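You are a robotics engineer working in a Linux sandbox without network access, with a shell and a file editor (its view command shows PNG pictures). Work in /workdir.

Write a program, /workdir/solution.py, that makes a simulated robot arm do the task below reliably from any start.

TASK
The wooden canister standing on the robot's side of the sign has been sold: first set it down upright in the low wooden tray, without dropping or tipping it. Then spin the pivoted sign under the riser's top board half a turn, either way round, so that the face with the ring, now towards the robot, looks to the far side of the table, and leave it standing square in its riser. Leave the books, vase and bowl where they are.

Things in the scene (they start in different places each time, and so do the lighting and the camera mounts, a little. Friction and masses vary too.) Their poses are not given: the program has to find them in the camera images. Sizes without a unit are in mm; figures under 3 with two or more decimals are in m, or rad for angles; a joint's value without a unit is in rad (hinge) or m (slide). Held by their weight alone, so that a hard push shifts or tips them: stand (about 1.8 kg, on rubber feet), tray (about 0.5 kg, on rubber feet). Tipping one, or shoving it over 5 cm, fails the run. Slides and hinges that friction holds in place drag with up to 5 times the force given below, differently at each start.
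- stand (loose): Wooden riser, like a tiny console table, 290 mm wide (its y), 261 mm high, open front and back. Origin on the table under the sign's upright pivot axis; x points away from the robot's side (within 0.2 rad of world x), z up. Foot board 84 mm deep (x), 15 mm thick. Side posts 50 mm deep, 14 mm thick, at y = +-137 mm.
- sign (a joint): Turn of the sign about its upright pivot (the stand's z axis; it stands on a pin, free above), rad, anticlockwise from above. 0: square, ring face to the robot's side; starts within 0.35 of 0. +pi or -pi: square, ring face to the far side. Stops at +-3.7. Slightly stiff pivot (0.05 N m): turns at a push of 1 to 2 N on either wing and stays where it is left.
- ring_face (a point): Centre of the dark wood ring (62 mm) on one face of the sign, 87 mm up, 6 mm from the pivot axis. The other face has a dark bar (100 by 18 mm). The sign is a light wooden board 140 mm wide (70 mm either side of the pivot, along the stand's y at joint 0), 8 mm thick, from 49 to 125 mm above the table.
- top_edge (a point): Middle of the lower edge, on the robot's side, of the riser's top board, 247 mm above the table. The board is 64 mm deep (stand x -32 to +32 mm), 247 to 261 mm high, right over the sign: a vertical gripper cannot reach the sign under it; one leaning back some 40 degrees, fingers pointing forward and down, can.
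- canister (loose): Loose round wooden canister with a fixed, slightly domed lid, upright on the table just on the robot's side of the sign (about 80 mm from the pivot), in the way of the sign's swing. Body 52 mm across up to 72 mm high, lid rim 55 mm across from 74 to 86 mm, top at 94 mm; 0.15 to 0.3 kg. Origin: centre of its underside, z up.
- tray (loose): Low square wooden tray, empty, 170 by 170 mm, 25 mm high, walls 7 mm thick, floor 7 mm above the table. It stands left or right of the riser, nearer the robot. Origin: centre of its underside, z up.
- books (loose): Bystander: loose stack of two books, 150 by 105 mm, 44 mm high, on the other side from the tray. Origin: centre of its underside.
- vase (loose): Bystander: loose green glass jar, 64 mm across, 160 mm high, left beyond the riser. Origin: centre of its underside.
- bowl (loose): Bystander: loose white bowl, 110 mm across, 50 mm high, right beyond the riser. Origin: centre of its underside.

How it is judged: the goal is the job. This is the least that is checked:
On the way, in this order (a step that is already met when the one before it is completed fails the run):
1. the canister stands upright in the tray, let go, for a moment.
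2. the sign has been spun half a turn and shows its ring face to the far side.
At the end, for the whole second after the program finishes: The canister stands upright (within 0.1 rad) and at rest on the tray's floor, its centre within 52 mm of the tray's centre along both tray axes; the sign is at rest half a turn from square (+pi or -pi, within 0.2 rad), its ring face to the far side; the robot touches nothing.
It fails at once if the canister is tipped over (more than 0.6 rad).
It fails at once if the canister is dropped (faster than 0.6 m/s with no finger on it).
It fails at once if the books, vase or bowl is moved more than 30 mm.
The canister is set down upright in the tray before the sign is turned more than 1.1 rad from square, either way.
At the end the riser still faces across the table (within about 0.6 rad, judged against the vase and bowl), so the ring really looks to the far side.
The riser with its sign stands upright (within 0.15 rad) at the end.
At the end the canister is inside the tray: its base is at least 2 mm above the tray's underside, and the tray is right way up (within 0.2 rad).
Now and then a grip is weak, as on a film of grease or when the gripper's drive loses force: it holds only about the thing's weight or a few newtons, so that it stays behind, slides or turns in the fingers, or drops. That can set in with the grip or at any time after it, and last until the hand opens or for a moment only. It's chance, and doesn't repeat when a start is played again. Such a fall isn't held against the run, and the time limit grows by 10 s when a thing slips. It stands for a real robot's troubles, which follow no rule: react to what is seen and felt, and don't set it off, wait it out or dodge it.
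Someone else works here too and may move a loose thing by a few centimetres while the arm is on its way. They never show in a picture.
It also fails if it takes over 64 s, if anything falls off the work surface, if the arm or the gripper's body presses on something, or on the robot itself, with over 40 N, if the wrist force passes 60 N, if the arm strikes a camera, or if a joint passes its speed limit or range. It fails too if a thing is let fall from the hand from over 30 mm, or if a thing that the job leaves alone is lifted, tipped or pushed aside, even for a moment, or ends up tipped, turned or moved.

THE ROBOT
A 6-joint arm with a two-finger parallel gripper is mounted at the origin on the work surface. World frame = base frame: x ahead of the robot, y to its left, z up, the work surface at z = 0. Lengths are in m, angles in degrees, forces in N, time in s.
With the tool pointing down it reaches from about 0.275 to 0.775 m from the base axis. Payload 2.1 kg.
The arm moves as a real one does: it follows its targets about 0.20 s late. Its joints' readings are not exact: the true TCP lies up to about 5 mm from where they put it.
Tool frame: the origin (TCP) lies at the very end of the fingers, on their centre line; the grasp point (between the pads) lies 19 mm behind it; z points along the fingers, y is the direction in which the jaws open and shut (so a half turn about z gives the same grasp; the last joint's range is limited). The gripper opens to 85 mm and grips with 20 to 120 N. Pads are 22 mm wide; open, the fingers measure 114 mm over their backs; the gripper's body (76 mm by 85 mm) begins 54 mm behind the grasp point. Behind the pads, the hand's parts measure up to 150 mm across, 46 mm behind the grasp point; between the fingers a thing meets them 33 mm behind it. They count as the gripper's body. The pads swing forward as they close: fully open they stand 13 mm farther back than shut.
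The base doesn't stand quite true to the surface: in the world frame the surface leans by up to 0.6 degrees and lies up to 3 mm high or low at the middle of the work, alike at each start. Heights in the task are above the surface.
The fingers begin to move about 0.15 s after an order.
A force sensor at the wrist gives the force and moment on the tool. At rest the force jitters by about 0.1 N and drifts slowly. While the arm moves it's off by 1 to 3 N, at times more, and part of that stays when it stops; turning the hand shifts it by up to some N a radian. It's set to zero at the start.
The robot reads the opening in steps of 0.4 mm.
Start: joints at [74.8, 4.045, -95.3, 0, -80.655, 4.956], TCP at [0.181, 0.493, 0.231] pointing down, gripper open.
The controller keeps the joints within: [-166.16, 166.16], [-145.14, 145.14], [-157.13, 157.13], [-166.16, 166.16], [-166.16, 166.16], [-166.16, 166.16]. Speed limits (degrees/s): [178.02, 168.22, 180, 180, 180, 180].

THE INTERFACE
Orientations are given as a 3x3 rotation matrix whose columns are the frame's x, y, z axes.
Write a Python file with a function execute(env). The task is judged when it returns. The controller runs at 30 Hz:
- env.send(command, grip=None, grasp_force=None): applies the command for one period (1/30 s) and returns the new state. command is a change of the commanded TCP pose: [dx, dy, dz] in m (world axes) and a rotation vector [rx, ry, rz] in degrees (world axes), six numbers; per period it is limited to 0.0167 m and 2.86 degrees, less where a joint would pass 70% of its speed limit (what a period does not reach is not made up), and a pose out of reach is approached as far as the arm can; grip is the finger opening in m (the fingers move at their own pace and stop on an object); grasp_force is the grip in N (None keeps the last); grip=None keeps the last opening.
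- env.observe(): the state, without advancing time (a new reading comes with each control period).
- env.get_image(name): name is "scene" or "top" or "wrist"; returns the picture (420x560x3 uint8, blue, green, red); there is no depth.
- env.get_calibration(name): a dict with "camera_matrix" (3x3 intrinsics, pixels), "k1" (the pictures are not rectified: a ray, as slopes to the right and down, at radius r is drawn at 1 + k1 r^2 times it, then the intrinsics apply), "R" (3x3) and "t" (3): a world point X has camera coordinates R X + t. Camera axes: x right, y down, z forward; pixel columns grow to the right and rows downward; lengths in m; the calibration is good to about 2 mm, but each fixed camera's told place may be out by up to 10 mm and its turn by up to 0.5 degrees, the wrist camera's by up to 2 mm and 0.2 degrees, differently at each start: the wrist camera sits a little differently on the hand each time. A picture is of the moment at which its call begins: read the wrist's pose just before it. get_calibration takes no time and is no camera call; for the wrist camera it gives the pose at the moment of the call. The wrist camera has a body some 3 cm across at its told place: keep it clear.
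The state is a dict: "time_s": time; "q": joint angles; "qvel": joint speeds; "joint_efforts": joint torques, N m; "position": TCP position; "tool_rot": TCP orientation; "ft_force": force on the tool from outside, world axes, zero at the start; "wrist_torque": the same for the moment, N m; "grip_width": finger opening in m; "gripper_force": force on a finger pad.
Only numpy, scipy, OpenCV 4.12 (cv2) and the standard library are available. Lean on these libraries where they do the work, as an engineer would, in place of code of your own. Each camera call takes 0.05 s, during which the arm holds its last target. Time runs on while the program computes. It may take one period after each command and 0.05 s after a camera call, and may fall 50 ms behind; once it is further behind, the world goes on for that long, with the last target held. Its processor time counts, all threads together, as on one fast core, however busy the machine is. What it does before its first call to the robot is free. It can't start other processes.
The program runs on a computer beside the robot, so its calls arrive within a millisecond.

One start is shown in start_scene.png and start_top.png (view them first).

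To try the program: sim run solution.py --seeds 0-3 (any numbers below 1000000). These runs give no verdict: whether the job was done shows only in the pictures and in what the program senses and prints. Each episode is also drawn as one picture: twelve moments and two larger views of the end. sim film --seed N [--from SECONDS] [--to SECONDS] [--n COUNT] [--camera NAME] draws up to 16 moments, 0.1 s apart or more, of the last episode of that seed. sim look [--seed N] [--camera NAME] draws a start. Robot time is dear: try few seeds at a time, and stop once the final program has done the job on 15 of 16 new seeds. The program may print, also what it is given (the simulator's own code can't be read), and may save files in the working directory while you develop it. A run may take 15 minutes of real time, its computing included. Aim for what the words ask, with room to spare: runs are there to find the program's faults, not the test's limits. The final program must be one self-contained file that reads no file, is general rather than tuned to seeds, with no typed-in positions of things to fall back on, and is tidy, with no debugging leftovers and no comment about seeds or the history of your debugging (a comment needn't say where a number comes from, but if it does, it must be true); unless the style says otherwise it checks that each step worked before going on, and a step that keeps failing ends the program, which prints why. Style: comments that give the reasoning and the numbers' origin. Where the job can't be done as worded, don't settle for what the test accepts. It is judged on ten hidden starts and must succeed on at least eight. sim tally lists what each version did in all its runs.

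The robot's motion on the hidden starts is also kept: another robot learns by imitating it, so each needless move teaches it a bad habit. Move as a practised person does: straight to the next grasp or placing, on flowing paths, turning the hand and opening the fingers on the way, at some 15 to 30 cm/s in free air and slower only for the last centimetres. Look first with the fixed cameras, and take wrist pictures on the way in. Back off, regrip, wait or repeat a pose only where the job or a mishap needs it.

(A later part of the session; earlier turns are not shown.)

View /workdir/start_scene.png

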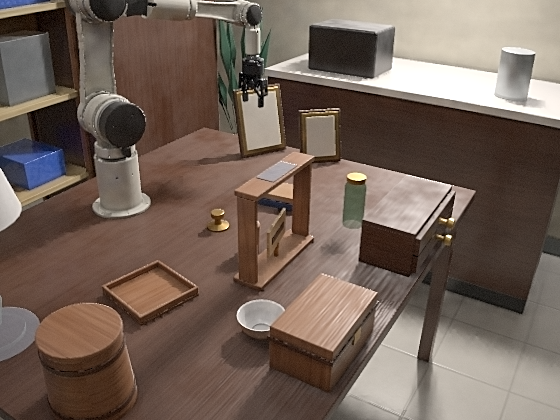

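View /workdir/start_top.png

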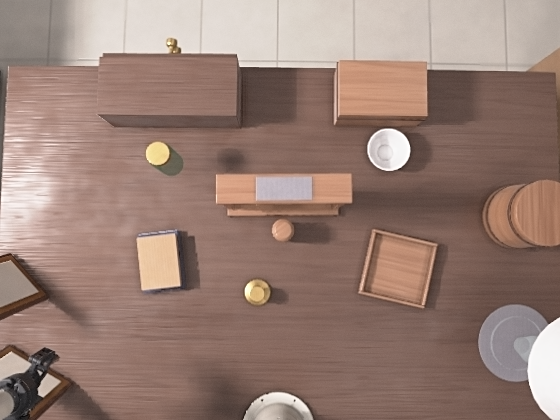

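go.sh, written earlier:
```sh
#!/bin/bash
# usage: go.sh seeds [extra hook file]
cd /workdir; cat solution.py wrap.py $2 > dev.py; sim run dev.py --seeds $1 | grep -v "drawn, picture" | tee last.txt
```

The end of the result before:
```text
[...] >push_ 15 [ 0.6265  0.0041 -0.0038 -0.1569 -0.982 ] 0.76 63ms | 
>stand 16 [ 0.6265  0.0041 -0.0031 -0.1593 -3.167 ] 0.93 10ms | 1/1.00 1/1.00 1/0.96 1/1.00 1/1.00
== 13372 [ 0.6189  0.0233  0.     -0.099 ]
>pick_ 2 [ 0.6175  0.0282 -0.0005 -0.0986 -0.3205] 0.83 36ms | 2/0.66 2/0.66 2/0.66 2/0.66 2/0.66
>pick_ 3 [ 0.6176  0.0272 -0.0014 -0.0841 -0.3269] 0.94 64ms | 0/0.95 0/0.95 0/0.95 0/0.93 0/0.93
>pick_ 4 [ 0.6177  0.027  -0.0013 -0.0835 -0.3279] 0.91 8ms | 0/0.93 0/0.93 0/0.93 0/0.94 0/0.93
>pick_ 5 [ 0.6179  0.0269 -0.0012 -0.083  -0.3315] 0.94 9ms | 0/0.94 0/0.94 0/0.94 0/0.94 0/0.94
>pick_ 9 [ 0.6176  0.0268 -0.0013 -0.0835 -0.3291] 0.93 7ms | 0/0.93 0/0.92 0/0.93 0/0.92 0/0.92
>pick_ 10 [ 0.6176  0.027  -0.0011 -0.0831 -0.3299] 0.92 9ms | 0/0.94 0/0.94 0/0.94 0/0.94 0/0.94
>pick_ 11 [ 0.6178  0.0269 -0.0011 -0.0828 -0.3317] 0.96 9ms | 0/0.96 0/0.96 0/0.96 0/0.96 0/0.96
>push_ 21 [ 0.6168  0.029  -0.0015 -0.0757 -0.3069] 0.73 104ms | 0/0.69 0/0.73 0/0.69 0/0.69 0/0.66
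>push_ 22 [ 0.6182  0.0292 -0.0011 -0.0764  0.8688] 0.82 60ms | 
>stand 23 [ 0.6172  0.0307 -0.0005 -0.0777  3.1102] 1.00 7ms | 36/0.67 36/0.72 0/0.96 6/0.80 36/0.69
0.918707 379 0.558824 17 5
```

```bash
cd /workdir && sed -n 1,470p solution.py
```

```bash
cd /workdir && sed -n 471,1000p solution.py
```

```bash
cd /workdir && cat wrap.py go.sh summ.py; sim tally
```

```text
"""Set the canister in the tray, then spin the sign half a turn.

The top camera finds riser, canister and tray. Wrist pictures taken on the way in then correct each
of them, which cancels most of the arm's and the cameras' errors and catches a thing that was moved.

The canister is gripped with the hand leaning back, clear of the riser's top board, and carried low.
The sign takes two strokes of the shut fingers, since they cannot follow one wing round the far side
under the board: one wing is pushed away, and the other, which thereby swings out towards the robot,
is swept round the near side until the sign is square again.
"""
from collections import deque
from functools import cached_property

import cv2
import numpy as np
from scipy.spatial.transform import Rotation

cv2.setNumThreads(1)    # the time of all threads is charged, so more of them gain nothing

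MM = 1e-3
DEG = np.pi / 180


# -----------------------------------------------------------------------------
# Shapes. Sizes are those of the task text unless noted. A pose is the array
# (x, y, z, yaw) of a thing's origin in the world.
# -----------------------------------------------------------------------------
def box(x0, x1, y0, y1, z0, z1):
    """(centre, half sizes) of a box, from its extents in mm."""
    low, high = np.array([x0, y0, z0]) * MM, np.array([x1, y1, z1]) * MM
    return (low + high) / 2, (high - low) / 2


# The foot board and the tray stand on feet, judged from the pictures to be 3 mm high.
RISER_BOXES = [box(-42, 42, -145, 145, 3, 15), box(-32, 32, -145, 145, 247, 261),
               box(-25, 25, 130, 144, 15, 247), box(-25, 25, -144, -130, 15, 247)]
SIGN_BOX = box(-4, 4, -70, 70, 49, 125)
TRAY_BOX = box(-85, 85, -85, 85, 3, 25)
CANISTER_BOX = box(-28, 28, -28, 28, 0, 90)
TRAY_FLOOR = 7 * MM
ROUNDING = 0.8 * MM     # what the rounded edges take off a box's outline, fitted to wrist pictures


def turn_z(points, angle):
    c, s = np.cos(angle), np.sin(angle)
    return points @ np.array([[c, s, 0], [-s, c, 0], [0, 0, 1]])


def to_world(pose, points):
    return turn_z(points, pose[3]) + pose[:3]


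def to_local(pose, points):
    return turn_z(points - pose[:3], -pose[3])


def corners(shape):
    centre, half = shape
    return centre + half * (np.indices((2, 2, 2)).reshape(3, -1).T * 2 - 1)


def edge_samples(points, along, outward):
    """An outline is an (n, 3, 3) array: each point, a point 1 mm along the edge, and one 1 mm outside it."""
    return np.stack([points, points + along * MM, points + outward * MM], 1)


def box_outline(shape, eye, spacing):
    """The silhouette of a box: the edges between a face turned to the eye and one turned away."""
    centre, half = shape
    axes, parts = np.eye(3), []
    for i, j, k in ((0, 1, 2), (1, 2, 0), (2, 0, 1)):
        n = max(1, round(2 * half[i] / spacing))
        for sj, sk in ((-1, -1), (-1, 1), (1, -1), (1, 1)):
            if (sj * (eye - centre)[j] > half[j]) != (sk * (eye - centre)[k] > half[k]):
                outward = sj * axes[j] + sk * axes[k]
                offsets = np.outer((2 * np.arange(n) + 1) / n - 1, axes[i]) + outward
                parts.append(edge_samples(centre + offsets * half - ROUNDING * outward, axes[i], outward))
    return np.concatenate(parts)


def in_line_with(shape, eye, points):
    """Whether the lines from the eye through the points meet the box (slab test)."""
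    centre, half = shape
    rays = points - eye + 1e-12
    a, b = (centre - half - eye) / rays, (centre + half - eye) / rays
    return np.minimum(a, b).max(1) < np.maximum(a, b).min(1)


def riser_outline(eye):
    """Only edges with the table behind them: wood against the same wood hardly shows."""
    edges = np.concatenate([box_outline(b, eye, 9 * MM) for b in RISER_BOXES])
    beside = edges[:, 0] + 3 * (edges[:, 2] - edges[:, 0])
    return edges[~np.any([in_line_with(b, eye, beside) for b in RISER_BOXES], 0)]


def sign_outline(eye):
    return box_outline(SIGN_BOX, eye, 7 * MM)


def tray_outline(eye):
    return box_outline(TRAY_BOX, eye, 9 * MM)


def canister_outline(eye):
    """The convex hull, as seen from the eye, of the circles that bound lid and body."""
    angles = np.arange(48) * 2 * np.pi / 48
    circles = ((25.6, 0.5), (27.2, 74), (27.2, 86), (20, 91.5))     # radius, height; the last is the dome
    points = np.concatenate([np.c_[r * np.cos(angles), r * np.sin(angles), np.full(48, z)] for r, z in circles]) * MM
    shadow = (points - eye)[:, :2] / (eye[2] - points[:, 2:])
    hull = cv2.convexHull(shadow.astype(np.float32), returnPoints=False)[:, 0]
    hull = np.r_[hull, hull[0]]
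    # 72 points, evenly spaced as the eye sees them.
    gone = np.r_[0, np.cumsum(np.linalg.norm(np.diff(shadow[hull], axis=0), axis=1))]
    at = np.linspace(0, gone[-1], 72, endpoint=False)
    along = np.diff(points[hull], axis=0)[np.searchsorted(gone, at, "right") - 1]
    along /= np.linalg.norm(along, axis=1, keepdims=True)
    points = np.stack([np.interp(at, gone, column) for column in points[hull].T], 1)
    outward = points - [0, 0, 47 * MM]
    return edge_samples(points, along, outward / np.linalg.norm(outward, axis=1, keepdims=True))


def hand_parts(opening):
    """Corners, in the tool frame, of convex shapes round the fingers and the links behind them."""
    gap = opening / 2 / MM - 2
    fingers = [corners(box(-13, 13, y, y + 19, -50, 1)) for y in (gap, -gap - 19)]
    links = np.r_[corners(box(-16, 16, -gap - 36, gap + 36, -50, -46)), corners(box(-20, 20, -76, 76, -90, -85))]
    return fingers + [links]


# -----------------------------------------------------------------------------
# Vision: a thing's outline is projected into a picture, tried on a grid of poses,
# and the best pose is then fitted to the picture's edges.
# -----------------------------------------------------------------------------
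# A fit's support is the share of the outline that lies on edges: mostly over 0.8 for true fits and
# under 0.55 for false ones. Motion blur or wood before wood can take a true fit down to about 0.6,
# so a weak one will do where it only confirms what the hand has just done.
WEAK_FIT, GOOD_FIT, SURE_FIT = 0.52, 0.65, 0.8


class View:
    """One picture with its calibration."""

    def __init__(self, calibration, image):
        self.R, self.t = np.array(calibration["R"]), np.array(calibration["t"])
        self.K, self.k1 = np.array(calibration["camera_matrix"]), calibration["k1"]
        self.eye = -self.R.T @ self.t
        blue, green, red = cv2.split(cv2.GaussianBlur(image.astype(np.float32), (5, 5), 0.9))
        # Red less blue is blind to white glare and is higher on all the wooden things than on
        # the table. Logarithms make an edge as strong in shade as in light; the offsets tame noise.
        self.warmth = cv2.log(np.maximum(red - blue, 0) + 15)
        self.brightness = cv2.log(green + 12)
        # Hue, which neither shade nor glare changes: the sign is yellower than the riser and the table.
        self.yellowness = 3 * (green - blue) / (np.maximum(red - blue, 0) + 15)
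        self.clear = np.zeros(green.shape, np.float32)      # 1 where nothing known is in the way
        self.clear[4:-4, 4:-4] = 1

    @cached_property
    def creases(self):
        """For each of 8 directions, how clearly (0 to 1) the brightness steps along it and not sideways.

        At half resolution, each cell holding the most that is found within about 2 pixels.
        """
        gx, gy = (cv2.Sobel(self.brightness, -1, dx, 1 - dx, scale=1 / 8) for dx in (1, 0))
        steps = [np.abs(cv2.addWeighted(gx, np.cos(a), gy, np.sin(a), 0)) for a in np.arange(8) * np.pi / 8]
        maps = np.stack([cv2.dilate(cv2.addWeighted(steps[k], 1, steps[k - 4], -2, 0), None)[::2, ::2]
                         for k in range(8)]).clip(0)
        return maps / (maps + 0.015)

    def project(self, points):
        local = (points.reshape(-1, 3) @ self.R.T + self.t).astype(np.float32)
        depth = np.maximum(local[:, 2], 0.02)
        u, v = local[:, 0] / depth, local[:, 1] / depth
        bend = 1 + self.k1 * np.minimum(u * u + v * v, 1.5)     # capped far outside the picture
        pixels = np.stack([u * bend * self.K[0, 0] + self.K[0, 2], v * bend * self.K[1, 1] + self.K[1, 2]], 1)
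        return pixels.reshape(*points.shape[:-1], 2)

    def block(self, points):
        """Leave out the part of the picture that a convex thing with these corners covers."""
        cv2.fillConvexPoly(self.clear, cv2.convexHull(self.project(points).astype(np.int32)), 0)

    def pixels_and_normals(self, outline):
        pixels, ahead, outside = np.moveaxis(self.project(outline), 1, 0)
        normals = (ahead - pixels)[:, ::-1] * [1, -1]
        normals *= np.sign(np.sum(normals * (outside - pixels), 1, keepdims=True))
        return pixels, normals / (np.linalg.norm(normals, axis=1, keepdims=True) + 1e-9)

    def pixels_per_metre(self, point):
        return self.K[0, 0] / np.linalg.norm(point - self.eye)


def sample(plane, pixels):
    at = pixels.reshape(len(pixels), -1, 2).astype(np.float32)
    return cv2.remap(plane, at, None, cv2.INTER_LINEAR).reshape(pixels.shape[:-1])


def grid(x_range, y_range, step):
    x, y = np.meshgrid(np.arange(x_range[0], x_range[1] + step / 2, step),
                       np.arange(y_range[0], y_range[1] + step / 2, step))
    return np.c_[x.ravel(), y.ravel(), np.zeros(x.size)]


def contrast_votes(plane, pixels, normals, probe):
    """Whether the plane is higher inside an outline than outside; saturated, so no few points outvote the rest."""
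    return np.tanh((sample(plane, pixels - probe * normals) - sample(plane, pixels + probe * normals)) / 0.25)


def crease_votes(view, pixels, normals):
    """Whether any edge runs the outline's way: all there is to go by where wood stands before wood."""
    direction = np.round(np.arctan2(normals[:, 1], normals[:, 0]) * 8 / np.pi).astype(int) % 8
    _, rows, columns = view.creases.shape
    cells = (pixels / 2 + 0.5).astype(int)
    return view.creases[direction, cells[..., 1].clip(0, rows - 1), cells[..., 0].clip(0, columns - 1)]


def search(view, plane, outline_of, pose, shifts, turns, step, creases=False):
    """The two likeliest distinct poses among the shifts and turns of `pose`, best first.

    The thing is taken to be higher than its background in `plane`, if one is given; with `creases`
    any edge along its outline counts.
    """
    cost = 0.3 * np.linalg.norm(shifts, axis=1)     # slight: where the picture leaves it open, nothing has moved
    pose, shifts = pose + np.r_[shifts.mean(0), 0], shifts - shifts.mean(0)    # one outline serves all shifts
    probe = max(2.0, 0.8 * step * view.pixels_per_metre(pose[:3]))      # far enough to span the grid's gaps
    scores = np.full((len(turns), len(shifts)), -1.0)
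    for row, turn in zip(scores, turns):
        turned = pose + [0, 0, 0, turn]
        outline = to_world(turned, outline_of(to_local(turned, view.eye)))
        pixels = view.project(outline[:, 0])
        outline = outline[np.all((pixels > -60) & (pixels < np.add(view.clear.shape[::-1], 60)), 1)]
        if len(outline) < 8:
            continue
        outline = outline[np.linspace(0, len(outline) - 1, min(40, len(outline))).astype(int)]
        normals = view.pixels_and_normals(outline)[1].astype(np.float32)
        pixels = view.project(outline[:, 0] + shifts[:, None])
        clear = sample(view.clear, pixels - probe * normals) * sample(view.clear, pixels + probe * normals)
        votes = 0 if plane is None else contrast_votes(plane, pixels, normals, probe)
        if creases:
            votes = votes + 2 * crease_votes(view, pixels, normals)
        row[:] = (votes * clear).sum(1) / (clear.sum(1) + 0.3 * len(outline)) - cost
    found = []
    for _ in range(2):
        i, j = np.unravel_index(scores.argmax(), scores.shape)
        found.append(pose + np.r_[shifts[j], turns[i]])
        scores[max(0, i - 1):i + 2, np.linalg.norm(shifts - shifts[j], axis=1) < 2.5 * step] = -1
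    return found


def nearest_edges(view, pixels, normals, reach):
    """Along each normal, the offset in pixels of the likeliest edge within reach, and its strength."""
    offsets = np.arange(-np.ceil(reach) - 1, np.ceil(reach) + 1.1, 0.5)
    lines = pixels[:, None] + normals[:, None] * offsets[:, None]
    profiles = np.array([sample(plane, lines) for plane in (view.warmth, view.yellowness, view.brightness)])
    warmer, yellower, brighter = profiles[..., :-2] - profiles[..., 2:]     # inside less outside
    strength = warmer.clip(0) + 0.5 * yellower.clip(0) + 0.7 * np.abs(brighter)
    offsets = offsets[1:-1]
    peak = (strength * np.exp(-0.5 * (offsets / reach) ** 2))[:, 1:-1].argmax(1) + 1
    before, top, after = (strength[np.arange(len(peak)), peak + k] for k in (-1, 0, 1))
    between = np.clip(0.25 * (before - after) / np.minimum(before - 2 * top + after, -1e-6), -0.25, 0.25)
    return offsets[peak] + between, top * sample(view.clear, lines).min(1)


def refine(view, outline_at, start, spread, step, needed=0.2):
    """Fit the parameters of an outline to the picture, holding them to `start` within `spread`.

    Returns them with the share of the visible outline that lies on an edge, marked down if less
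    than the `needed` share of the outline is visible.
    """
    params = np.array(start, float)
    scale = view.pixels_per_metre(params[:3] + [0, 0, 0.08])
    tolerance = max(1.5, 1.0 * MM * scale)      # the models' own error: rounded edges, a faceted lid
    for reach in np.geomspace(max(2 * tolerance, step * scale), 1.5 * tolerance, 4):
        pixels, normals = view.pixels_and_normals(outline_at(params))
        visible = sample(view.clear, pixels) > 0.5
        if visible.sum() < 16:
            return params, 0.0
        pixels, normals = pixels[visible], normals[visible]
        offsets, strength = nearest_edges(view, pixels, normals, reach)
        clarity = (strength / (strength + 0.05) / tolerance) ** 2
        # Over a few pixels the projection is linear in the parameters (taken in units of their spread).
        slopes = np.stack([np.sum((view.project(outline_at(params + d)[visible, 0]) - pixels) * normals, 1) * 10
                           for d in np.diag(spread) / 10], 1)
        # Least squares with Cauchy weights on the edges; the pull towards `start` keeps its full weight.
        change = np.zeros(len(params))
        for _ in range(4):
            weights = clarity / (1 + (3 * (offsets - slopes @ change) / reach) ** 2)
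            change = np.linalg.solve(slopes.T * weights @ slopes + np.eye(len(params)),
                                     slopes.T * weights @ offsets + (start - params) / spread)
        params += change * spread
    on_edge = (np.abs(offsets - slopes @ change) < tolerance) & (strength > 0.025)
    return params, on_edge.sum() / max(visible.sum(), needed * len(visible))


def best_fit(fits, sure=SURE_FIT):
    """The first of the (parameters, support) pairs that leaves no doubt, else the best supported.

    They come from a generator, cheapest first, so a thing that has not moved costs no search.
    """
    tried = []
    for fit in fits:
        if fit[1] > sure:
            return fit
        tried.append(fit)
    return max(tried, key=lambda fit: fit[1])


def locate(view, outline_of, pose, shifts, turns, step, spread):
    """Find a wooden thing at or around `pose`. Returns its pose and the fit's support."""
    def starts():
        yield pose
        yield from search(view, view.warmth, outline_of, pose, shifts, turns, step)
        if outline_of is canister_outline:      # the one thing that may stand on wood
            yield from search(view, None, outline_of, pose, shifts, turns, step, creases=True)

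    def fit(start):
        outline = outline_of(to_local(start, view.eye))
        return refine(view, lambda p: to_world(p, outline), start, np.array(spread), step)

    # The shadow of the tray's wall can pass for the wall, so there only a full fit ends the search.
    return best_fit(map(fit, starts()), 0.96 if outline_of is tray_outline else SURE_FIT)


def locate_riser_and_sign(view, riser, angle, reach):
    """Find the riser within `reach` of its last pose, and the sign within a quarter turn of its last angle.

    Returns (x, y, z, yaw, angle) and the lesser of the whole outline's and the sign's own support.
    """
    step = 5 * MM
    # Fine steps cover the 0.35 rad that the sign may start off square; coarse ones any surprise.
    near, any_turn = np.arange(-11, 12) * 2 * DEG, np.arange(-18, 18) * 5 * DEG
    # A riser that has not moved is held close to its pose, which a partial view could only spoil.
    still, moved = np.array([0.003, 0.003, 0.001, 0.004, 0.1]), np.array([0.01, 0.01, 0.003, 0.02, 0.1])

    def with_sign(pose, turns, spread):
        signs = search(view, view.yellowness, sign_outline, pose + [0, 0, 0, angle], np.zeros((1, 3)), turns, step,
                       creases=True)
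        return pose, signs[0][3] - pose[3], spread

    def starts():
        yield riser, angle, still
        yield with_sign(riser, near, still)
        if reach:
            shifts = grid((-reach, reach), (-reach, reach), step)
            for pose in search(view, view.warmth, riser_outline, riser, shifts, [-0.06, 0, 0.06], step):
                frame = riser_outline(to_local(pose, view.eye))
                pose, _ = refine(view, lambda p: to_world(p, frame), pose, moved[:4], 2 * step)
                yield with_sign(pose, near, moved)
        yield with_sign(riser, any_turn, still)

    def fit(pose, angle, spread):
        eye = to_local(pose + [0, 0, 0, angle], view.eye)
        board, frame = sign_outline(eye), riser_outline(to_local(pose, view.eye))
        frame = frame[~in_line_with(SIGN_BOX, eye, turn_z(frame[:, 0], -angle))]

        def both(p):
            return to_world(p[:4], np.concatenate([frame, turn_z(board, p[4])]))

        found, support = refine(view, both, np.r_[pose, angle], spread, step)
        _, sign_support = refine(view, lambda p: both(p)[len(frame):], found, np.full(5, 1e-4), 0, needed=0.45)
        return found, min(support, sign_support)

    return best_fit(fit(*start) for start in starts())


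def face_shown(view, riser, angle):
    """Which mark is on the sign's face towards the camera: "ring", "bar", or None if unclear."""
    sign = riser + [0, 0, 0, angle]
    x = 6 * np.sign(to_local(sign, view.eye)[0])
    shades = []
    # Spots (y, z from the face's centre) that lie on the ring but not the bar, and the other way about.
    for spots in ([(y, z) for y in (-12, 0, 12) for z in (-23, 23)], [(y, 0) for y in (-43, -38, -9, 0, 9, 38, 43)]):
        pixels = view.project(to_world(sign, np.array([(x, y, 87 + z) for y, z in spots]) * MM))
        pixels = pixels[sample(view.clear, pixels) > 0.5]
        if len(pixels) < 2:
            return None
        shades.append(np.median(sample(view.brightness, pixels)))
    if abs(shades[0] - shades[1]) < 0.2:
        return None
    return "ring" if shades[0] < shades[1] else "bar"


# -----------------------------------------------------------------------------
# Motion. A hand pose is the array (x, y, z, yaw, lean, roll): the fingers point down, are then
# swung forward by `lean` and headed along `yaw`; at roll 0 the camera rides on top of the hand.
# -----------------------------------------------------------------------------
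PERIOD = 1 / 30
ARM_LAG = 0.19              # s, measured
SMOOTHING = np.hanning(14)[1:-1] / np.hanning(14).sum()     # over 0.4 s
FREE_SPEED = 0.27
TURN_RATE = 65 * DEG        # keeps the last joint, which also undoes the forearm's twist, under its speed limit
LOOK_INTERVAL = 0.25
BUMP_FORCE = 20.0           # above the sensor's drift plus the sign's drag, half of what the hand may press
OPEN, SHUT = 0.085, 0.0
GRIP_FORCE = 30.0           # ten times the heaviest canister's weight


class Mishap(Exception):
    """A step went wrong in a way that another try may mend."""


class GiveUp(Exception):
    """The job cannot be finished."""


def hand_rotation(pose):
    return Rotation.from_euler("ZY", [pose[3], -pose[4]]) * Rotation.from_euler("XZ", [np.pi, pose[5]])


def easy_heading(point):
    """The heading at which the arm reaches a point without twisting its forearm.

    The hand lies 45 mm to the right of the arm's plane, as the start's joint angles and TCP show.
    """
    return np.arctan2(point[1], point[0]) + np.arcsin(0.045 / np.hypot(point[0], point[1]))


def backed_off(pose, distance):
    """The hand pose drawn back along the fingers."""
    return pose - np.r_[hand_rotation(pose).apply([0, 0, distance]), 0, 0, 0]


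def raised(pose, height):
    return pose + [0, 0, height, 0, 0, 0]


def curve(start, corner, end, turned_by=1.0):
    """20 poses on a parabola that leaves towards `corner` and arrives from it, the hand turning on the way."""
    u = np.linspace(0, 1, 21)[:, None]
    points = (1 - u) ** 2 * start[:3] + 2 * u * (1 - u) * corner[:3] + u ** 2 * end[:3]
    gone = np.cumsum(np.linalg.norm(np.diff(points, axis=0), axis=1))
    share = np.minimum(gone / (turned_by * gone[-1] + 1e-9), 1)[:, None]
    return list(np.c_[points[1:], start[3:] + share * (end[3:] - start[3:])])


class Arm:
    """A lead pose runs along the paths and the arm is sent its running mean, so one path flows into the next."""

    def __init__(self, env):
        self.env = env
        self.state = env.observe()
        self.sent_position = self.position
        self.sent_rotation = Rotation.from_matrix(self.rotation)
        self.sent_lately = deque([np.r_[self.now, self.position]], 12)
        self.lead = np.r_[self.position, np.arctan2(self.rotation[1, 0], self.rotation[0, 0]), 0, 0]
        self.trail = deque([self.lead] * len(SMOOTHING), len(SMOOTHING))
        self.last_look = -np.inf
        self.opening = OPEN

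    @property
    def now(self):
        return self.state["time_s"]

    @property
    def position(self):
        return np.array(self.state["position"])

    @property
    def rotation(self):
        return np.array(self.state["tool_rot"])

    @property
    def force(self):
        return np.array(self.state["ft_force"])

    @property
    def width(self):
        return self.state["grip_width"]

    def step(self, lead):
        """Move the lead on and send one command."""
        self.lead = lead
```

```text
        self.trail.append(lead)
        pose = SMOOTHING @ np.array(self.trail)
        shift = pose[:3] - self.sent_position
        turn = (hand_rotation(pose) * self.sent_rotation.inv()).as_rotvec(degrees=True)
        # Stay inside the controller's limits per period, for it does not make up what it cuts off.
        scale = 1 / max(1, np.linalg.norm(shift) / 0.016, np.linalg.norm(turn) / 2.8)
        self.sent_position = self.sent_position + scale * shift
        self.sent_rotation = Rotation.from_rotvec(scale * turn, degrees=True) * self.sent_rotation
        self.state = self.env.send(scale * np.r_[shift, turn], grip=self.opening, grasp_force=GRIP_FORCE)
        self.sent_lately.append(np.r_[self.now, self.sent_position])
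        # A joint's limits can cut a command too. That shows as more than the usual 3 mm between
        # the hand and its delayed target; the excess is booked as not sent, and so is sent again.
        times, *targets = np.array(self.sent_lately).T
        error = self.position - [np.interp(self.now - ARM_LAG, times, column) for column in targets]
        self.sent_position = self.sent_position + 0.15 * (error - np.clip(error, -3 * MM, 3 * MM))

    def follow(self, poses, speeds, watch=None, anchor=None):
        """Run the lead through the poses; the arm is some 0.4 s behind it when this returns.

        `watch` is called each period and ends the move by returning True, which is passed on. `anchor`
        returns the latest pose of the thing the path was planned for; the path moves with it.
        """
        poses = np.array([self.lead, *poses])
        durations = np.maximum(np.linalg.norm(np.diff(poses[:, :3], axis=0), axis=1) / speeds,
                               [(hand_rotation(b) * hand_rotation(a).inv()).magnitude() / TURN_RATE
                                for a, b in zip(poses, poses[1:])])
        times = np.r_[0, np.cumsum(durations + 1e-6)]
        planned = used = anchor() if anchor else np.zeros(4)
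        resting_force, elapsed = self.force, 0.0
        while elapsed < times[-1]:
            # The path follows its anchor at up to 15 cm/s; near the goal it lines up before it closes in.
            gap = (anchor() if anchor else used) - used
            periods_needed = np.linalg.norm(gap * [1, 1, 1, 0.1]) / (0.15 * PERIOD)
            used = used + gap / max(1, periods_needed)
            if periods_needed < 2 or times[-1] - elapsed > 0.8:
                elapsed += PERIOD
            pose = np.array([np.interp(elapsed, times, column) for column in poses.T])
            pose[:3], pose[3] = to_world(used, to_local(planned, pose[:3])), pose[3] + used[3] - planned[3]
            self.step(pose)
            if watch and watch():
                return True
            if np.linalg.norm(self.force - resting_force) > BUMP_FORCE:
                self.stop(at=self.position)
                raise Mishap("the hand bumped into something")
        return False

    def wait(self, done, timeout):
        """Let the arm catch up with the lead until `done()`; returns False if the time runs out first."""
        deadline = self.now + timeout
        while not done():
            if self.now > deadline:
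                return False
            self.step(self.lead)
        return True

    def arrive(self, within):
        self.wait(lambda: np.linalg.norm(self.position - self.lead[:3]) < within, 0.7)

    def stop(self, at=None):
        """Drop the rest of the move: stay at the last target sent or, after a contact, at the given position."""
        self.lead = np.r_[self.sent_position if at is None else at, (SMOOTHING @ np.array(self.trail))[3:]]
        self.trail.extend([self.lead] * len(SMOOTHING))

    def look_due(self):
        return self.now - self.last_look > LOOK_INTERVAL

    def in_wrist_view(self, point):
        """Whether a point lies well inside the wrist picture, so that taking one is worth while."""
        calibration = self.env.get_calibration("wrist")
        x, y, z = np.array(calibration["R"]) @ point + calibration["t"]
        return abs(x) < 0.45 * z and abs(y) < 0.4 * z

    def look(self, camera):
        """Take a picture, with the fingers masked. The arm's state is left as it was at that moment."""
        self.state = self.env.observe()
        view = View(self.env.get_calibration(camera), self.env.get_image(camera))
        for part in hand_parts(self.width):
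            view.block(part @ self.rotation.T + self.position)
        self.last_look = self.env.observe()["time_s"]
        return view


# -----------------------------------------------------------------------------
# The job.
# -----------------------------------------------------------------------------
TRIES = 4

# Leaning 35 degrees keeps the camera, 79 mm off the hand's axis, over 2 cm short of the top board.
# The grasp point goes just under the lid's rim (74 to 86 mm up), the widest part, which then lies
# well inside the pads while the lid stays 6 mm off the palm.
GRIP_LEAN = 35 * DEG
GRASP_POINT = np.array([2, 0, 73]) * MM
CARRY_HEIGHT = 42 * MM      # clears the tray's 25 mm wall, yet a canister that slips out falls only a little
HELD_WIDTHS = (49 * MM, 60 * MM)    # the body is 52 mm across, the rim 55
ROUND_LID = 40 * MM         # from this far before the grasp the fingertips are beside the lid
CENTRED = 42 * MM           # from the tray's centre; 52 mm are allowed
CLEAR_OF_TRAY = 122 * MM    # half the tray, half the canister and 1 cm
SLID = 6 * MM               # a third of the clearance over the tray's wall

# For the sign the hand leans 40 degrees (more nears the wrist's singularity) and is rolled a quarter
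# turn, so that the camera travels beside it, well under the top board.
PUSH_LEAN = 40 * DEG
# The push is low because it tends to tip the riser: at worst the pivot drags with 5 N, and it takes
# some 8 N at this height. The sweep goes mostly along the riser and is higher, so that the wing's
# upper corner meets the fingers' smooth sides and cannot catch in the links behind them.
PUSH_HEIGHT = 80 * MM
SWEEP_HEIGHT = 100 * MM
PUSH_RADII = (63 * MM, 47 * MM)     # sliding inwards as the wing turns keeps the hand from going deep
SWEEP_RADIUS = 60 * MM      # the 22 mm wide tips then span the wing's outer end, where a millimetre matters least
STROKE_SPEED = 0.12
TIP = np.array([2.5, 10]) * MM      # the shut fingertips' reach ahead of and beside the TCP, from trial pushes
SIGN_HALF_WIDTH, SIGN_HALF_THICKNESS = SIGN_BOX[1][1], SIGN_BOX[1][0]
LANE = -84 * MM             # the riser's x at which the fingertips pass 9 mm outside the sign's swing
FIRST_TURN = 61 * DEG       # brings the other wing well out; the wrist stays over 1 cm off the top board
SWEEP_RANGE = (48 * DEG, 140 * DEG)     # turns at which the fingers can get in behind the second wing
SQUARE_ENOUGH = 0.07        # rad, a third of what is allowed


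def wing_and_normal(turn):
    """Direction of the wing that is pushed first, and of the push on it, once the sign has turned so far."""
    return np.array([np.sin(turn), np.cos(turn)]), np.array([np.cos(turn), -np.sin(turn)])


class Job:
    def __init__(self, env):
        self.arm = Arm(env)
        self.riser = self.canister = self.tray = None
        self.side = 1           # +1 if the tray is to the left of the riser, -1 if to the right
        self.held = None        # the canister's origin in the tool frame, as it was gripped
        self.slide = 0.0        # how far it has since sunk in the fingers
        self.turn = 0.0         # how far the sign has gone, the way it is being turned
        self.extra_push = 0.0   # what a finishing push has been seen to lack

    def run(self):
        self.survey()
        self.repeat("put the canister in the tray", self.move_canister, self.find_canister_again)
        self.repeat("turn the sign", self.turn_sign, self.stand_back)

    @staticmethod
    def repeat(name, step, recover):
        for attempt in range(TRIES):
            try:
                if attempt:
                    recover()
                return step()
            except Mishap as mishap:
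                print(f"While trying to {name}: {mishap}.")
        raise GiveUp(f"{TRIES} tries to {name} failed, as told above")

    def heading_at(self, point):
        """The easy heading, but before the riser within 16 degrees of square to it, to keep clear of the board."""
        leeway = np.interp(abs(to_local(self.riser, point)[1]), [0.1, 0.25], [16 * DEG, 35 * DEG])
        return np.clip(easy_heading(point), self.riser[3] - leeway, self.riser[3] + leeway)

    # --- Looking. The searches span 5 to 6 cm: a fixed camera's error, or a thing that someone moved. ---

    def survey(self):
        """Find the three things from above: the riser anywhere within reach ahead, the others from it."""
        spread = [0.02, 0.02, 0.001, 0.1]
        for _ in range(TRIES):
            view = self.arm.look("top")
            self.riser, riser_fit = locate(view, riser_outline, np.zeros(4), grid((0.4, 0.78), (-0.2, 0.2), 0.008),
                                           np.arange(-4, 5) * 0.06, 0.008, spread)
            before_sign = np.r_[to_world(self.riser, np.array([-0.08, 0, 0])), 0]
            self.canister, canister_fit = locate(view, canister_outline, before_sign,
                                                 grid((-0.05, 0.02), (-0.06, 0.06), 0.003), [0], 0.003, spread)
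            trays = [locate(view, tray_outline, self.riser * [1, 1, 0, 0], grid((-0.32, 0), flank, 0.01),
                            np.arange(-5, 5) * 9 * DEG, 0.01, spread) for flank in ((0.12, 0.44), (-0.44, -0.12))]
            self.tray, tray_fit = max(trays, key=lambda found: found[1])
            self.side = np.sign(to_local(self.riser, self.tray[:3])[1])
            fits = {"riser": riser_fit, "canister": canister_fit, "tray": tray_fit}
            if min(fits.values()) > GOOD_FIT:
                return
        raise GiveUp(f"the top camera does not show the {min(fits, key=fits.get)}")

    def update_canister(self, view, reach=0.06, height_spread=2 * MM, just_handled=False):
        pose, fit = locate(view, canister_outline, self.canister, grid((-reach, reach), (-reach, reach), 0.0025),
                           [0], 0.0025, [0.01, 0.01, height_spread, 0.001])
        confirms = just_handled and np.linalg.norm((pose - self.canister)[:2]) < 5 * MM
        if fit < (WEAK_FIT if confirms else GOOD_FIT):
            return False
        self.canister = pose
        return True

    def update_tray(self, view):
        view.block(to_world(self.canister, corners(CANISTER_BOX)))
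        pose, fit = locate(view, tray_outline, self.tray, grid((-0.06, 0.06), (-0.06, 0.06), 0.006),
                           np.arange(-2, 3) * 0.1, 0.006, [0.01, 0.01, 0.002, 0.1])
        if fit > GOOD_FIT:
            self.tray = pose

    def update_sign(self, view, just_handled=False):
        """Of the two angles that give the same outline, the one nearer to the expected is taken."""
        expected = -self.side * self.turn
        found, fit = locate_riser_and_sign(view, self.riser, expected, reach=0 if just_handled else 0.05)
        confirms = just_handled and abs(found[4] - expected) < 10 * DEG
        if fit < (WEAK_FIT if confirms else GOOD_FIT):
            return False
        self.riser, self.turn = found[:4], -self.side * found[4]
        return True

    def off_tray_centre(self, point):
        """The distance along whichever of the tray's axes it is greater."""
        return np.abs(to_local(self.tray, point[:3])[:2]).max()

    # --- The canister ---

    def move_canister(self):
        if self.off_tray_centre(self.canister) < CENTRED:       # it may have slipped out just where it belongs
            return
        self.reach_for_canister()
        self.grip()
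        self.carry()
        self.set_down(self.tray[2] + TRAY_FLOOR)
        self.let_go()
        view = self.arm.look("wrist")
        if not self.update_canister(view, 0.02, just_handled=True):
            raise Mishap("the canister is not seen standing where it was let go")
        self.update_tray(view)
        if self.off_tray_centre(self.canister) > CENTRED:
            raise Mishap("the canister stands too far from the tray's centre")

    def grasp_pose(self):
        heading = self.heading_at(self.canister[:3])
        pads = np.r_[self.canister[:3] + turn_z(GRASP_POINT, heading), heading, GRIP_LEAN, 0]
        return backed_off(pads, -19 * MM)       # the TCP is this far beyond the grasp point

    def short_of_grasp(self, pose):
        return np.linalg.norm(self.grasp_pose()[:3] - pose[:3])

    def reach_for_canister(self):
        """Curve in and end along the fingers, following the canister in the wrist pictures."""
        arm, grasp = self.arm, self.grasp_pose()
        if self.short_of_grasp(arm.lead) < ROUND_LID:       # renewing a grip: the fingers are still in place
            arm.follow([grasp], 0.08)
            return
        seen = False

        def watch():
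            nonlocal seen
            before, committed = self.canister, self.short_of_grasp(arm.lead) < ROUND_LID
            if arm.look_due() and arm.in_wrist_view(self.canister[:3] + [0, 0, 0.06]):
                view = arm.look("wrist")
                if self.update_canister(view):
                    seen = True
                    if arm.in_wrist_view(self.riser[:3] + [0, 0, 0.06]):
                        view.block(to_world(self.canister, corners(CANISTER_BOX)))
                        self.update_sign(view)
            # The open fingers have 15 mm to spare either side of the lid; a late jump needs a fresh approach.
            if committed and (not seen or np.linalg.norm((self.canister - before)[:2]) > 9 * MM):
                arm.stop()
                raise Mishap("the canister is not where it was expected")

        corner = backed_off(grasp, np.clip(self.short_of_grasp(arm.lead), 0.07, 0.125))
        # The last of the lean comes late: this near the base, all of it would fold the elbow to its limit.
        lined_up = backed_off(grasp, 0.065) - [0, 0, 0, 0, 6 * DEG, 0]
        path = curve(arm.lead, corner, lined_up, turned_by=0.9) + [backed_off(grasp, 0.025), grasp]
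        speeds = np.interp([self.short_of_grasp(pose) for pose in path], [0, 0.06, 0.16], [0.09, 0.15, FREE_SPEED])
        arm.follow(path, speeds, watch, lambda: self.canister * [1, 1, 1, 0])

    def grip(self):
        arm = self.arm
        arm.arrive(8 * MM)      # the fingers start 0.15 s after the order, by when the hand is there
        arm.opening = SHUT
        arm.wait(lambda: arm.state["gripper_force"] > 0.6 * GRIP_FORCE or arm.width < HELD_WIDTHS[0], 0.8)
        if not self.holding():
            raise Mishap("the fingers missed the canister")
        # The canister still stands on its base here, so this picture is the measure for any later slide.
        self.update_canister(arm.look("wrist"), 0.008, height_spread=0.1 * MM)
        self.held, self.slide = (self.canister[:3] - arm.position) @ arm.rotation, 0.0

    def holding(self):
        """The fingers close further as soon as the lid's rim is out of them."""
        return self.arm.opening == SHUT and HELD_WIDTHS[0] < self.arm.width < HELD_WIDTHS[1]

    def track_held(self, view=None):
        """Move the canister's pose with the hand; a picture also tells how far it has sunk."""
        as_gripped = np.r_[self.arm.position + self.arm.rotation @ self.held, 0]
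        if view:
            pose, fit = locate(view, canister_outline, as_gripped, np.outer(np.arange(11), [0, 0, -3 * MM]),
                               [0], 3 * MM, [0.05 * MM, 0.05 * MM, 0.01, 0.001])
            if fit > GOOD_FIT:
                self.slide = max(0.0, as_gripped[2] - pose[2])
        self.canister = as_gripped - [0, 0, self.slide, 0]

    def carry(self):
        """Bring the canister to just above the tray's floor."""
        arm = self.arm
        offset = turn_z(arm.position - self.canister[:3], -arm.lead[3])
        heading = self.heading_at(self.tray[:3])
        self.tray[2] = self.riser[2]        # the table's height as the wrist camera has found it

        def over_tray(height):
            return np.r_[self.tray[:3] + turn_z(offset + [0, 0, height], heading), heading, GRIP_LEAN, 0]

        def watch():
            if not self.holding():
                arm.stop()
                raise Mishap("the canister slipped out of the fingers")
            view = arm.look("wrist") if arm.look_due() else None
            self.track_held(view)
            if view and arm.in_wrist_view(self.tray[:3] + turn_z(np.array([0.06, 0, 0.025]), heading)):
                self.update_tray(view)
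            # A failing grip is best renewed on the table, if the hand can still stop short of the tray.
            weak = self.slide > SLID or arm.state["gripper_force"] < 0.4 * GRIP_FORCE
            if weak and self.off_tray_centre(self.canister[:3] + arm.sent_position - arm.position) > CLEAR_OF_TRAY:
                arm.stop()
                raise Mishap("the grip on the canister is failing")

        # Straight up first: should the canister stay behind, the fingers leave it standing.
        lifted = raised(arm.lead, CARRY_HEIGHT)
        arm.follow([lifted], 0.14, watch)
        # Bow away from the riser's post where need be, and start down once the tray's wall is passed.
        arrival = over_tray(CARRY_HEIGHT)
        middle = to_local(self.riser, (lifted[:3] + arrival[:3]) / 2)
        middle[0] = min(middle[0], -0.11)
        inside = arrival + (lifted - arrival) * min(1, 0.03 / np.linalg.norm((lifted - arrival)[:3]))
        path = (curve(lifted, to_world(self.riser, middle), inside)
                + curve(inside, arrival, over_tray(TRAY_FLOOR + 5 * MM)))
        speeds = np.r_[np.full(20, 0.25), np.linspace(0.18, 0.07, 20)]
        arm.follow(path, speeds, watch, lambda: np.r_[self.tray[:3] + [0, 0, self.slide], 0])

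    def set_down(self, floor):
        """Lower the canister, the last 5 mm at a creep, until the floor is felt.

        A weak grip slides before it feels anything, so the move also ends 7 mm past the floor's height.
        """
        arm = self.arm
        forces = deque(maxlen=8)

        def touched():
            self.track_held()
            forces.append(arm.force[2])
            return forces[-1] - min(forces) > 4.0 or not self.holding()     # a quick rise, beyond its weight

        self.track_held()
        on_floor = raised(arm.lead, floor - self.canister[2] + arm.position[2] - arm.lead[2])
        near = raised(on_floor, min(5 * MM, arm.lead[2] - on_floor[2]))
        if arm.follow([near, raised(on_floor, -7 * MM)], [0.1, 0.025], touched) or arm.wait(touched, 0.4):
            arm.stop(at=arm.position)
        self.canister[2] = floor

    def open_fingers(self):
        self.arm.opening = OPEN
        if not self.arm.wait(lambda: self.arm.width > HELD_WIDTHS[1], 1.5):
            raise GiveUp("the fingers do not open")

    def let_go(self):
        self.open_fingers()
        self.arm.follow([backed_off(self.arm.lead, 0.075)], 0.18)

    def find_canister_again(self):
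        """Put the canister down if it is still in the hand; otherwise draw back and look where it stands."""
        arm = self.arm
        if self.holding():
            arm.arrive(3 * MM)
            self.track_held(arm.look("wrist"))
            self.set_down(self.floor_under(self.canister))
            if self.holding() and self.off_tray_centre(self.canister) > CLEAR_OF_TRAY - 10 * MM:
                self.open_fingers()
                if self.update_canister(arm.look("wrist"), 0.008, just_handled=True):
                    return
        if arm.opening == SHUT or self.short_of_grasp(arm.lead) < 0.07:
            self.let_go()
        arm.arrive(10 * MM)
        view = arm.look("wrist")
        self.canister[2] = self.floor_under(self.canister)
        if not self.update_canister(view, 0.09, height_spread=5 * MM):
            raise Mishap("the canister is not seen standing upright")
        self.update_tray(view)

    def floor_under(self, pose):
        return self.tray[2] + TRAY_FLOOR if self.off_tray_centre(pose) < 85 * MM else self.riser[2]

    # --- The sign. Points are (x, y) in the riser's frame, mirrored so that +y is the tray's side. ---

    def pusher(self, point, height):
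        """The hand pose with the TCP at a point, the camera on the side away from the tray."""
        place = to_world(self.riser, np.array([point[0], self.side * point[1], height]))
        return np.r_[place, self.heading_at(place), PUSH_LEAN, self.side * np.pi / 2]

    def touching(self, wing, push, radius, height):
        """The hand pose at which the fingertips, centred `radius` out along a wing, just touch its face."""
        face = radius * wing - SIGN_HALF_THICKNESS * push
        skew = self.side * (self.pusher(face, height)[3] - self.riser[3])
        ahead, beside = turn_z(np.r_[push, 0], -skew)[:2]
        return self.pusher(face - push * (TIP @ np.abs([ahead, beside])), height)

    def turn_sign(self):
        if self.turn < SWEEP_RANGE[0]:
            self.approach_first_wing()
            self.push_first_wing()
        wing_pushed = 1
        if self.turn < SWEEP_RANGE[1]:
            self.sweep_second_wing()
        elif abs(self.turn - np.pi) > SQUARE_ENOUGH:
            wing_pushed = np.sign(np.pi - self.turn)
            self.square_up(wing_pushed)
        self.stand_back()
        short = np.pi - self.turn
        if abs(short) > SQUARE_ENOUGH:
            if abs(short) < 0.25:       # a near miss tells by how much the fingertips' place is misjudged
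                self.extra_push += np.clip(wing_pushed * short * SWEEP_RADIUS, -6 * MM, 6 * MM)
            raise Mishap(f"the sign stands {abs(short):.2f} rad off half a turn")

    def approach_first_wing(self):
        """Come before the wing on the tray's side, shutting and rolling the hand and looking on the way."""
        arm = self.arm
        seen = False

        def watch():
            nonlocal seen
            if arm.look_due() and arm.in_wrist_view(to_world(self.riser, np.array([0, self.side * 0.03, 0.087]))):
                seen |= self.update_sign(arm.look("wrist"))

        arm.opening = SHUT
        # 45 mm short of the pivot the tips are 1.5 cm from a wing that starts 0.35 rad towards them.
        ready = self.pusher([-0.045, PUSH_RADII[0]], PUSH_HEIGHT)
        path = curve(arm.lead, self.pusher([-0.105, PUSH_RADII[0]], 0.125), ready, turned_by=0.95)
        arm.follow(path, np.interp(np.arange(20), [10, 19], [FREE_SPEED, STROKE_SPEED]), watch, lambda: self.riser)
        if not arm.wait(lambda: seen or watch(), 0.6):
            raise Mishap("the wrist camera does not show the sign")

    def push_first_wing(self):
        """Push the wing away, then draw back and round the other wing's end, checking the turn on the way."""
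        arm = self.arm
        seen = False

        def watch():
            nonlocal seen
            if not seen and arm.look_due() and to_local(self.riser, arm.position)[0] < 0:
                seen = self.update_sign(arm.look("wrist"), just_handled=True)

        arm.follow([self.touching(*wing_and_normal(turn), radius, PUSH_HEIGHT)
                    for turn, radius in np.linspace([0, PUSH_RADII[0]], [FIRST_TURN, PUSH_RADII[1]], 8)], STROKE_SPEED)
        # The running mean rounds off the reversal. With the lead held a moment that costs only some 5 degrees.
        arm.wait(lambda: False, 0.12)
        self.turn = FIRST_TURN - 5 * DEG
        arm.follow([self.pusher([LANE, -0.008], SWEEP_HEIGHT)], 0.2)
        arm.follow([self.pusher([LANE, -0.05], SWEEP_HEIGHT)], 0.16, watch)
        if not seen or self.turn < SWEEP_RANGE[0]:
            raise Mishap("the first push was not seen to bring the other wing out")

    def sweep_second_wing(self):
        """Go in behind the wing that stands out and take it round the near side to square."""
        arm = self.arm
        # Up to a quarter turn the wing's end bears on the fingers' side, where friction can jam it. So the
        # fingers start 16 degrees behind it, travel with it on its own arc and slip a little outwards.
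        turns = np.linspace(min(self.turn, 90 * DEG) - 16 * DEG, 90 * DEG, 7)
        beside_end = [-SIGN_HALF_WIDTH * wing + SIGN_HALF_THICKNESS * normal + [overlap, -TIP[1]]
                      for (wing, normal), overlap in zip(map(wing_and_normal, turns), np.linspace(0.014, 0.01, 7))]
        on_face = [self.touching(*-np.array(wing_and_normal(turn)), SWEEP_RADIUS, SWEEP_HEIGHT)
                   for turn in np.linspace(100 * DEG, np.pi, 9)]
        way_in = [[LANE + 0.008, beside_end[0][1] - 0.003], beside_end[0] - [0, 0.003]]
        arm.follow([self.pusher(point, SWEEP_HEIGHT) for point in way_in], 0.15)
        arm.follow([self.pusher(point, SWEEP_HEIGHT) for point in beside_end[1:]] + on_face, STROKE_SPEED)
        self.turn = np.pi
        arm.arrive(3 * MM)

    def square_up(self, wing_side):
        """Push home whichever wing of a nearly square sign still stands out."""
        wing, push = np.array([0, wing_side]), np.array([1, 0])
        home = self.touching(wing, push, SWEEP_RADIUS, SWEEP_HEIGHT)
        home[:3] += turn_z(np.array([self.extra_push, 0, 0]), self.riser[3])
        self.arm.follow([self.pusher([x, wing_side * SWEEP_RADIUS], SWEEP_HEIGHT) for x in (LANE, -0.03)] + [home],
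                        [0.2, STROKE_SPEED, 0.06])
        self.turn = np.pi
        self.arm.arrive(3 * MM)

    def stand_back(self):
        """Draw the hand out of the sign's swing, and measure the sign from before the tray-side wing."""
        arm = self.arm
        # Nearly level: drawn back along the fingers, the links would rise into the top board.
        lane_y = self.side * to_local(self.riser, arm.lead[:3])[1]
        path = [self.pusher([LANE, y], SWEEP_HEIGHT + 0.015) for y in (lane_y, np.clip(lane_y, 0.03, 0.07))]
        arm.follow(path, 0.18)
        arm.arrive(15 * MM)
        view = arm.look("wrist")
        if not self.update_sign(view):
            raise Mishap("the wrist camera does not show the sign")
        # The outline is the same after half a turn; the face towards the robot tells the two apart.
        face = face_shown(view, self.riser, -self.side * self.turn)
        if face and abs(np.cos(self.turn)) > 0.7 and (face == "ring") != (np.cos(self.turn) > 0):
            self.turn += np.pi if face == "bar" else -np.pi


def execute(env):
    try:
        Job(env).run()
        print("The canister stands in the tray and the sign shows its ring to the far side.")
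    except GiveUp as reason:
        print(f"Giving up: {reason}.")
```

```text

# ---- logging wrapper (development only)
import pickle, time, os
_exec=execute
class Proxy:
    def __init__(s,env): s.e=env; s.log=[]; s.pics=[]; s.cal={}; s.ev=[]
    def observe(s): return s.e.observe()
    def send(s,c,grip=None,grasp_force=None):
        if HOOK: c,grip,grasp_force=HOOK(s,c,grip,grasp_force)
        st=s.e.send(c,grip=grip,grasp_force=grasp_force); s.log.append((st,np.array(c),grip)); return st
    def get_calibration(s,n):
        c=s.e.get_calibration(n)
        if CALHOOK: c=CALHOOK(s,n,c)
        s.cal[n]=c; return c
    def get_image(s,n):
        st=s.e.observe(); im=s.e.get_image(n); s.pics.append((n,s.cal[n],im,st)); return im
HOOK=CALHOOK=None
def execute(env):
    np.set_printoptions(precision=4,suppress=True,linewidth=200)
    P=Proxy(env); g=globals()
    def wrapf(name):
        f=g[name]
        def w(*a,**k):
            r=f(*a,**k); P.ev.append((len(P.pics)-1,name if name!='locate' else a[1].__name__,r)); return r
        g[name]=w
    for n in ('locate','locate_riser_and_sign','face_shown'): wrapf(n)
    for n in [n for n in vars(Job) if callable(getattr(Job,n)) and n in STEPS]:
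        def mk(n,f):
            def w(self,*a,**k):
                P.ev.append((len(P.pics)-1,'>'+n,round(self.arm.now,2))); return f(self,*a,**k)
            return w
        setattr(Job,n,mk(n,getattr(Job,n)))
    try: _exec(P)
    finally:
        end={n:(env.get_calibration(n),env.get_image(n)) for n in ('top','scene')}
        name='/workdir/runs/%d.pkl'%(len(os.listdir('/workdir/runs'))*1000+os.getpid()%1000)
        pickle.dump((P.log,P.pics,P.ev,end),open(name,'wb')); print(name)
STEPS='reach_for_canister grip approach_first_wing carry set_down let_go find_canister_again push_first_wing sweep_second_wing stand_back square_up'.split()
#!/bin/bash
# usage: go.sh seeds [extra hook file]
cd /workdir; cat solution.py wrap.py $2 > dev.py; sim run dev.py --seeds $1 | grep -v "drawn, picture" | tee last.txt
import pickle,re,numpy as np
np.set_printoptions(precision=3,suppress=True,linewidth=220)
txt=open('last.txt').read()
for seed,f in re.findall(r'seed (\d+): .*?(/workdir/runs/\d+.pkl)',txt,re.S):
    log,pics,ev,end=pickle.load(open(f,'rb')); out=[]; last=None
    t=np.array([l[0]['time_s'] for l in log]);F=np.array([l[0]['ft_force'] for l in log]);Q=np.array([l[0]['q'] for l in log])
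    for i,n,r in ev:
        if n[0]=='>': out.append('\n   %s %.1f:'%(n,r))
        elif n=='face_shown': out.append(str(r))
        elif n=='locate_riser_and_sign': out.append('S(%.0f,%.0f,%.0f,%.3f|%.3f)%.2f'%(*r[0][:3]*1000,r[0][3],r[0][4],r[1]))
        else: out.append('%s(%.0f,%.0f,%.0f)%.2f'%(n[0],*r[0][:3]*1000,r[1]))
    print('== seed',seed,f,'q3 %.0f q5 %.0f q6 %.0f'%(Q[:,2].min(),Q[:,4].max(),abs(Q[:,5]).max()),'\n  ',' '.join(out))
    ts=[r for i,n,r in ev if n=='>push_first_wing']
    if ts: m=t>ts[0]; print('   sign force span',np.ptp(F[m],axis=0) if m.any() else None)
version 1, grab.py: 12 runs, on seeds 0-11; peak wrist force 0 N, highest fall 0 mm, largest shift of a thing to be left alone 0 mm
version 2, ex.py: 1 runs, on seeds 6; peak wrist force 0 N, highest fall 0 mm, largest shift of a thing to be left alone 0 mm
version 3, dev.py: 1 runs, on seeds 6; peak wrist force 0 N, highest fall 0 mm, largest shift of a thing to be left alone 0 mm
version 4, dev.py: 1 runs, on seeds 6; peak wrist force 14 N, highest fall 0 mm, largest shift of a thing to be left alone 0 mm
version 5, dev.py: 2 runs, on seeds 6-7; peak wrist force 18 N, highest fall 0 mm, largest shift of a thing to be left alone 0 mm
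version 6, dev.py: 2 runs, on seeds 6-7; peak wrist force 21 N, highest fall 0 mm, largest shift of a thing to be left alone 0 mm
version 7, dev.py: 2 runs, on seeds 6-7; peak wrist force 23 N, highest fall 0 mm, largest shift of a thing to be left alone 0 mm
version 8, dev.py: 6 runs, on seeds 0-5; peak wrist force 24 N, highest fall 0 mm, largest shift of a thing to be left alone 0 mm
version 9, dev.py: 6 runs, on seeds 1,3,8-11; peak wrist force 24 N, highest fall 0 mm, largest shift of a thing to be left alone 0 mm
The program as it stands hasn't run.
```

```bash
cd /workdir && cat > hook_drop.py <<'EOF'

# emulate a grip that lets the canister slide: fingers loosened for a moment after the carry starts
_st={}
def HOOK(P,c,grip,force):
    tc=[r for i,n,r in P.ev if n=='>carry']
    if tc:
        if 'd' not in _st:
            k=int(open('/workdir/hook_n').read()); open('/workdir/hook_n','w').write(str(k+1))
            _st['d']=[0.0,0.75,1.3][k%3]; print('loosen at',_st['d'])
        dt=P.e.observe()['time_s']-tc[0]-_st['d']
        if 0<dt<0.6: grip=0.058
    return c,grip,force
EOF
echo 0 > hook_n; for s in 12 13 14; do ./go.sh $s hook_drop.py; python3 summ.py; done
```

```text
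seed 12: ran (17.28 s, 0.33 s of it while the program computed)
  peaks (forces smoothed over 0.04 s; joint_speed as a share of its limit): {'wrist_N': 26.72, 'joint_speed': 0.38}
  printed:
    loosen at 0.0
    While trying to put the canister in the tray: the grip on the canister is failing.
    The canister stands in the tray and the sign shows its ring to the far side.
    /workdir/runs/20157.pkl
1 run
== seed 12 /workdir/runs/20157.pkl q3 -146 q5 -11 q6 126 
   r(587,40,0)0.97 c(506,41,0)1.00 t(467,316,1)1.00 t(570,41,-0)0.47 
   >reach_for_canister 0.0: c(502,39,-0)0.89 S(585,40,-0,-0.137|0.039)0.42 c(501,38,-0)1.00 S(583,40,0,-0.138|-0.190)0.82 c(502,38,-0)1.00 S(582,39,1,-0.124|-0.188)0.88 c(502,37,-1)1.00 S(583,39,1,-0.125|-0.192)0.87 
   >grip 3.5: c(503,36,-1)0.95 
   >carry 4.2: 
   >find_canister_again 4.4: c(503,36,-2)0.95 
   >set_down 4.4: c(504,36,0)0.88 
   >reach_for_canister 5.2: 
   >grip 5.3: c(505,35,0)0.95 
   >carry 5.7: c(504,35,2)0.95 c(505,35,24)0.95 c(501,63,42)0.95 c(490,125,44)0.95 c(481,190,44)0.95 c(474,255,43)0.95 t(462,309,1)1.00 
   >set_down 7.8: 
   >let_go 8.4: c(464,311,7)0.93 t(462,309,2)0.97 
   >approach_first_wing 9.1: S(582,37,1,-0.126|-0.189)0.83 
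   >push_first_wing 10.9: S(582,36,1,-0.125|-0.991)0.90 
   >sweep_second_wing 12.8: 
   >stand_back 15.1: S(581,36,1,-0.125|-3.095)0.95 bar
   sign force span [3.467 5.509 2.768]
seed 13: ran (8.62 s, 0.41 s of it while the program computed)
  peaks (forces smoothed over 0.04 s; joint_speed as a share of its limit): {'wrist_N': 5.95, 'joint_speed': 0.21}; upsets: ['tray was moved 32 mm at 1.3 s']
  printed:
    loosen at 0.75
    While trying to put the canister in the tray: the grip on the canister is failing.
    While trying to put the canister in the tray: the canister is not seen standing upright.
    While trying to put the canister in the tray: the canister is not seen standing upright.
    While trying to put the canister in the tray: the canister is not seen standing upright.
    Giving up: 4 tries to put the canister in the tray failed, as told above.
    /workdir/runs/21777.pkl
1 run
== seed 13 /workdir/runs/21777.pkl q3 -137 q5 -16 q6 9 
   r(631,32,0)0.97 c(551,60,0)1.00 t(472,319,-2)0.93 t(621,33,0)0.38 
   >reach_for_canister 0.0: c(539,56,-1)0.92 c(539,55,-2)0.97 S(622,30,-2,-0.076|-0.296)0.87 c(539,55,-2)1.00 S(621,30,-2,-0.078|-0.284)0.94 c(539,55,-2)0.90 S(621,29,-2,-0.079|-0.281)0.95 
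   >grip 3.4: c(540,53,-2)0.95 
   >carry 4.1: c(539,53,-1)0.85 c(539,53,21)0.85 c(534,80,38)0.95 
   >find_canister_again 5.1: c(523,119,42)0.32 
   >set_down 5.3: 
   >let_go 5.7: c(501,210,-2)0.47 
   >find_canister_again 6.9: c(598,122,-2)0.47 
   >find_canister_again 7.0: c(597,122,-2)0.46
seed 14: ran (18.96 s, 0.19 s of it while the program computed)
  peaks (forces smoothed over 0.04 s; joint_speed as a share of its limit): {'wrist_N': 14.23, 'joint_speed': 0.33}
  printed:
    loosen at 1.3
    While trying to put the canister in the tray: the grip on the canister is failing.
    The canister stands in the tray and the sign shows its ring to the far side.
    /workdir/runs/22103.pkl
1 run
== seed 14 /workdir/runs/22103.pkl q3 -143 q5 -12 q6 92 
   r(619,-3,0)0.98 c(539,-12,0)1.00 t(435,312,-2)1.00 t(606,1,0)0.51 
   >reach_for_canister 0.0: c(540,-18,-2)0.92 c(539,-18,-2)0.97 S(618,-10,-1,0.164|-0.308)0.86 c(539,-19,-3)0.96 S(618,-9,-2,0.160|-0.352)0.80 c(540,-19,-4)0.99 S(618,-9,-2,0.160|-0.345)0.93 
   >grip 3.5: c(540,-20,-4)0.95 
   >carry 4.2: 
   >find_canister_again 4.5: c(539,-20,-1)0.86 
   >set_down 4.7: c(540,-20,-2)0.92 
   >reach_for_canister 6.3: 
   >grip 6.5: c(540,-21,-2)0.95 
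   >carry 6.9: c(539,-21,-2)0.95 c(540,-21,17)1.00 c(529,5,35)0.90 c(507,63,40)0.95 c(485,124,40)0.90 c(466,186,39)0.90 c(450,249,40)0.95 t(437,303,-2)0.94 
   >set_down 9.4: 
   >let_go 9.8: c(439,304,5)1.00 t(431,280,-2)0.92 
   >approach_first_wing 10.5: S(618,-8,-2,0.158|-0.315)0.90 
   >push_first_wing 12.5: S(617,-8,-1,0.157|-0.966)0.92 
   >sweep_second_wing 14.4: 
   >stand_back 16.7: S(617,-8,-1,0.156|-3.142)0.99 bar
   sign force span [2.841 5.793 2.865]
```

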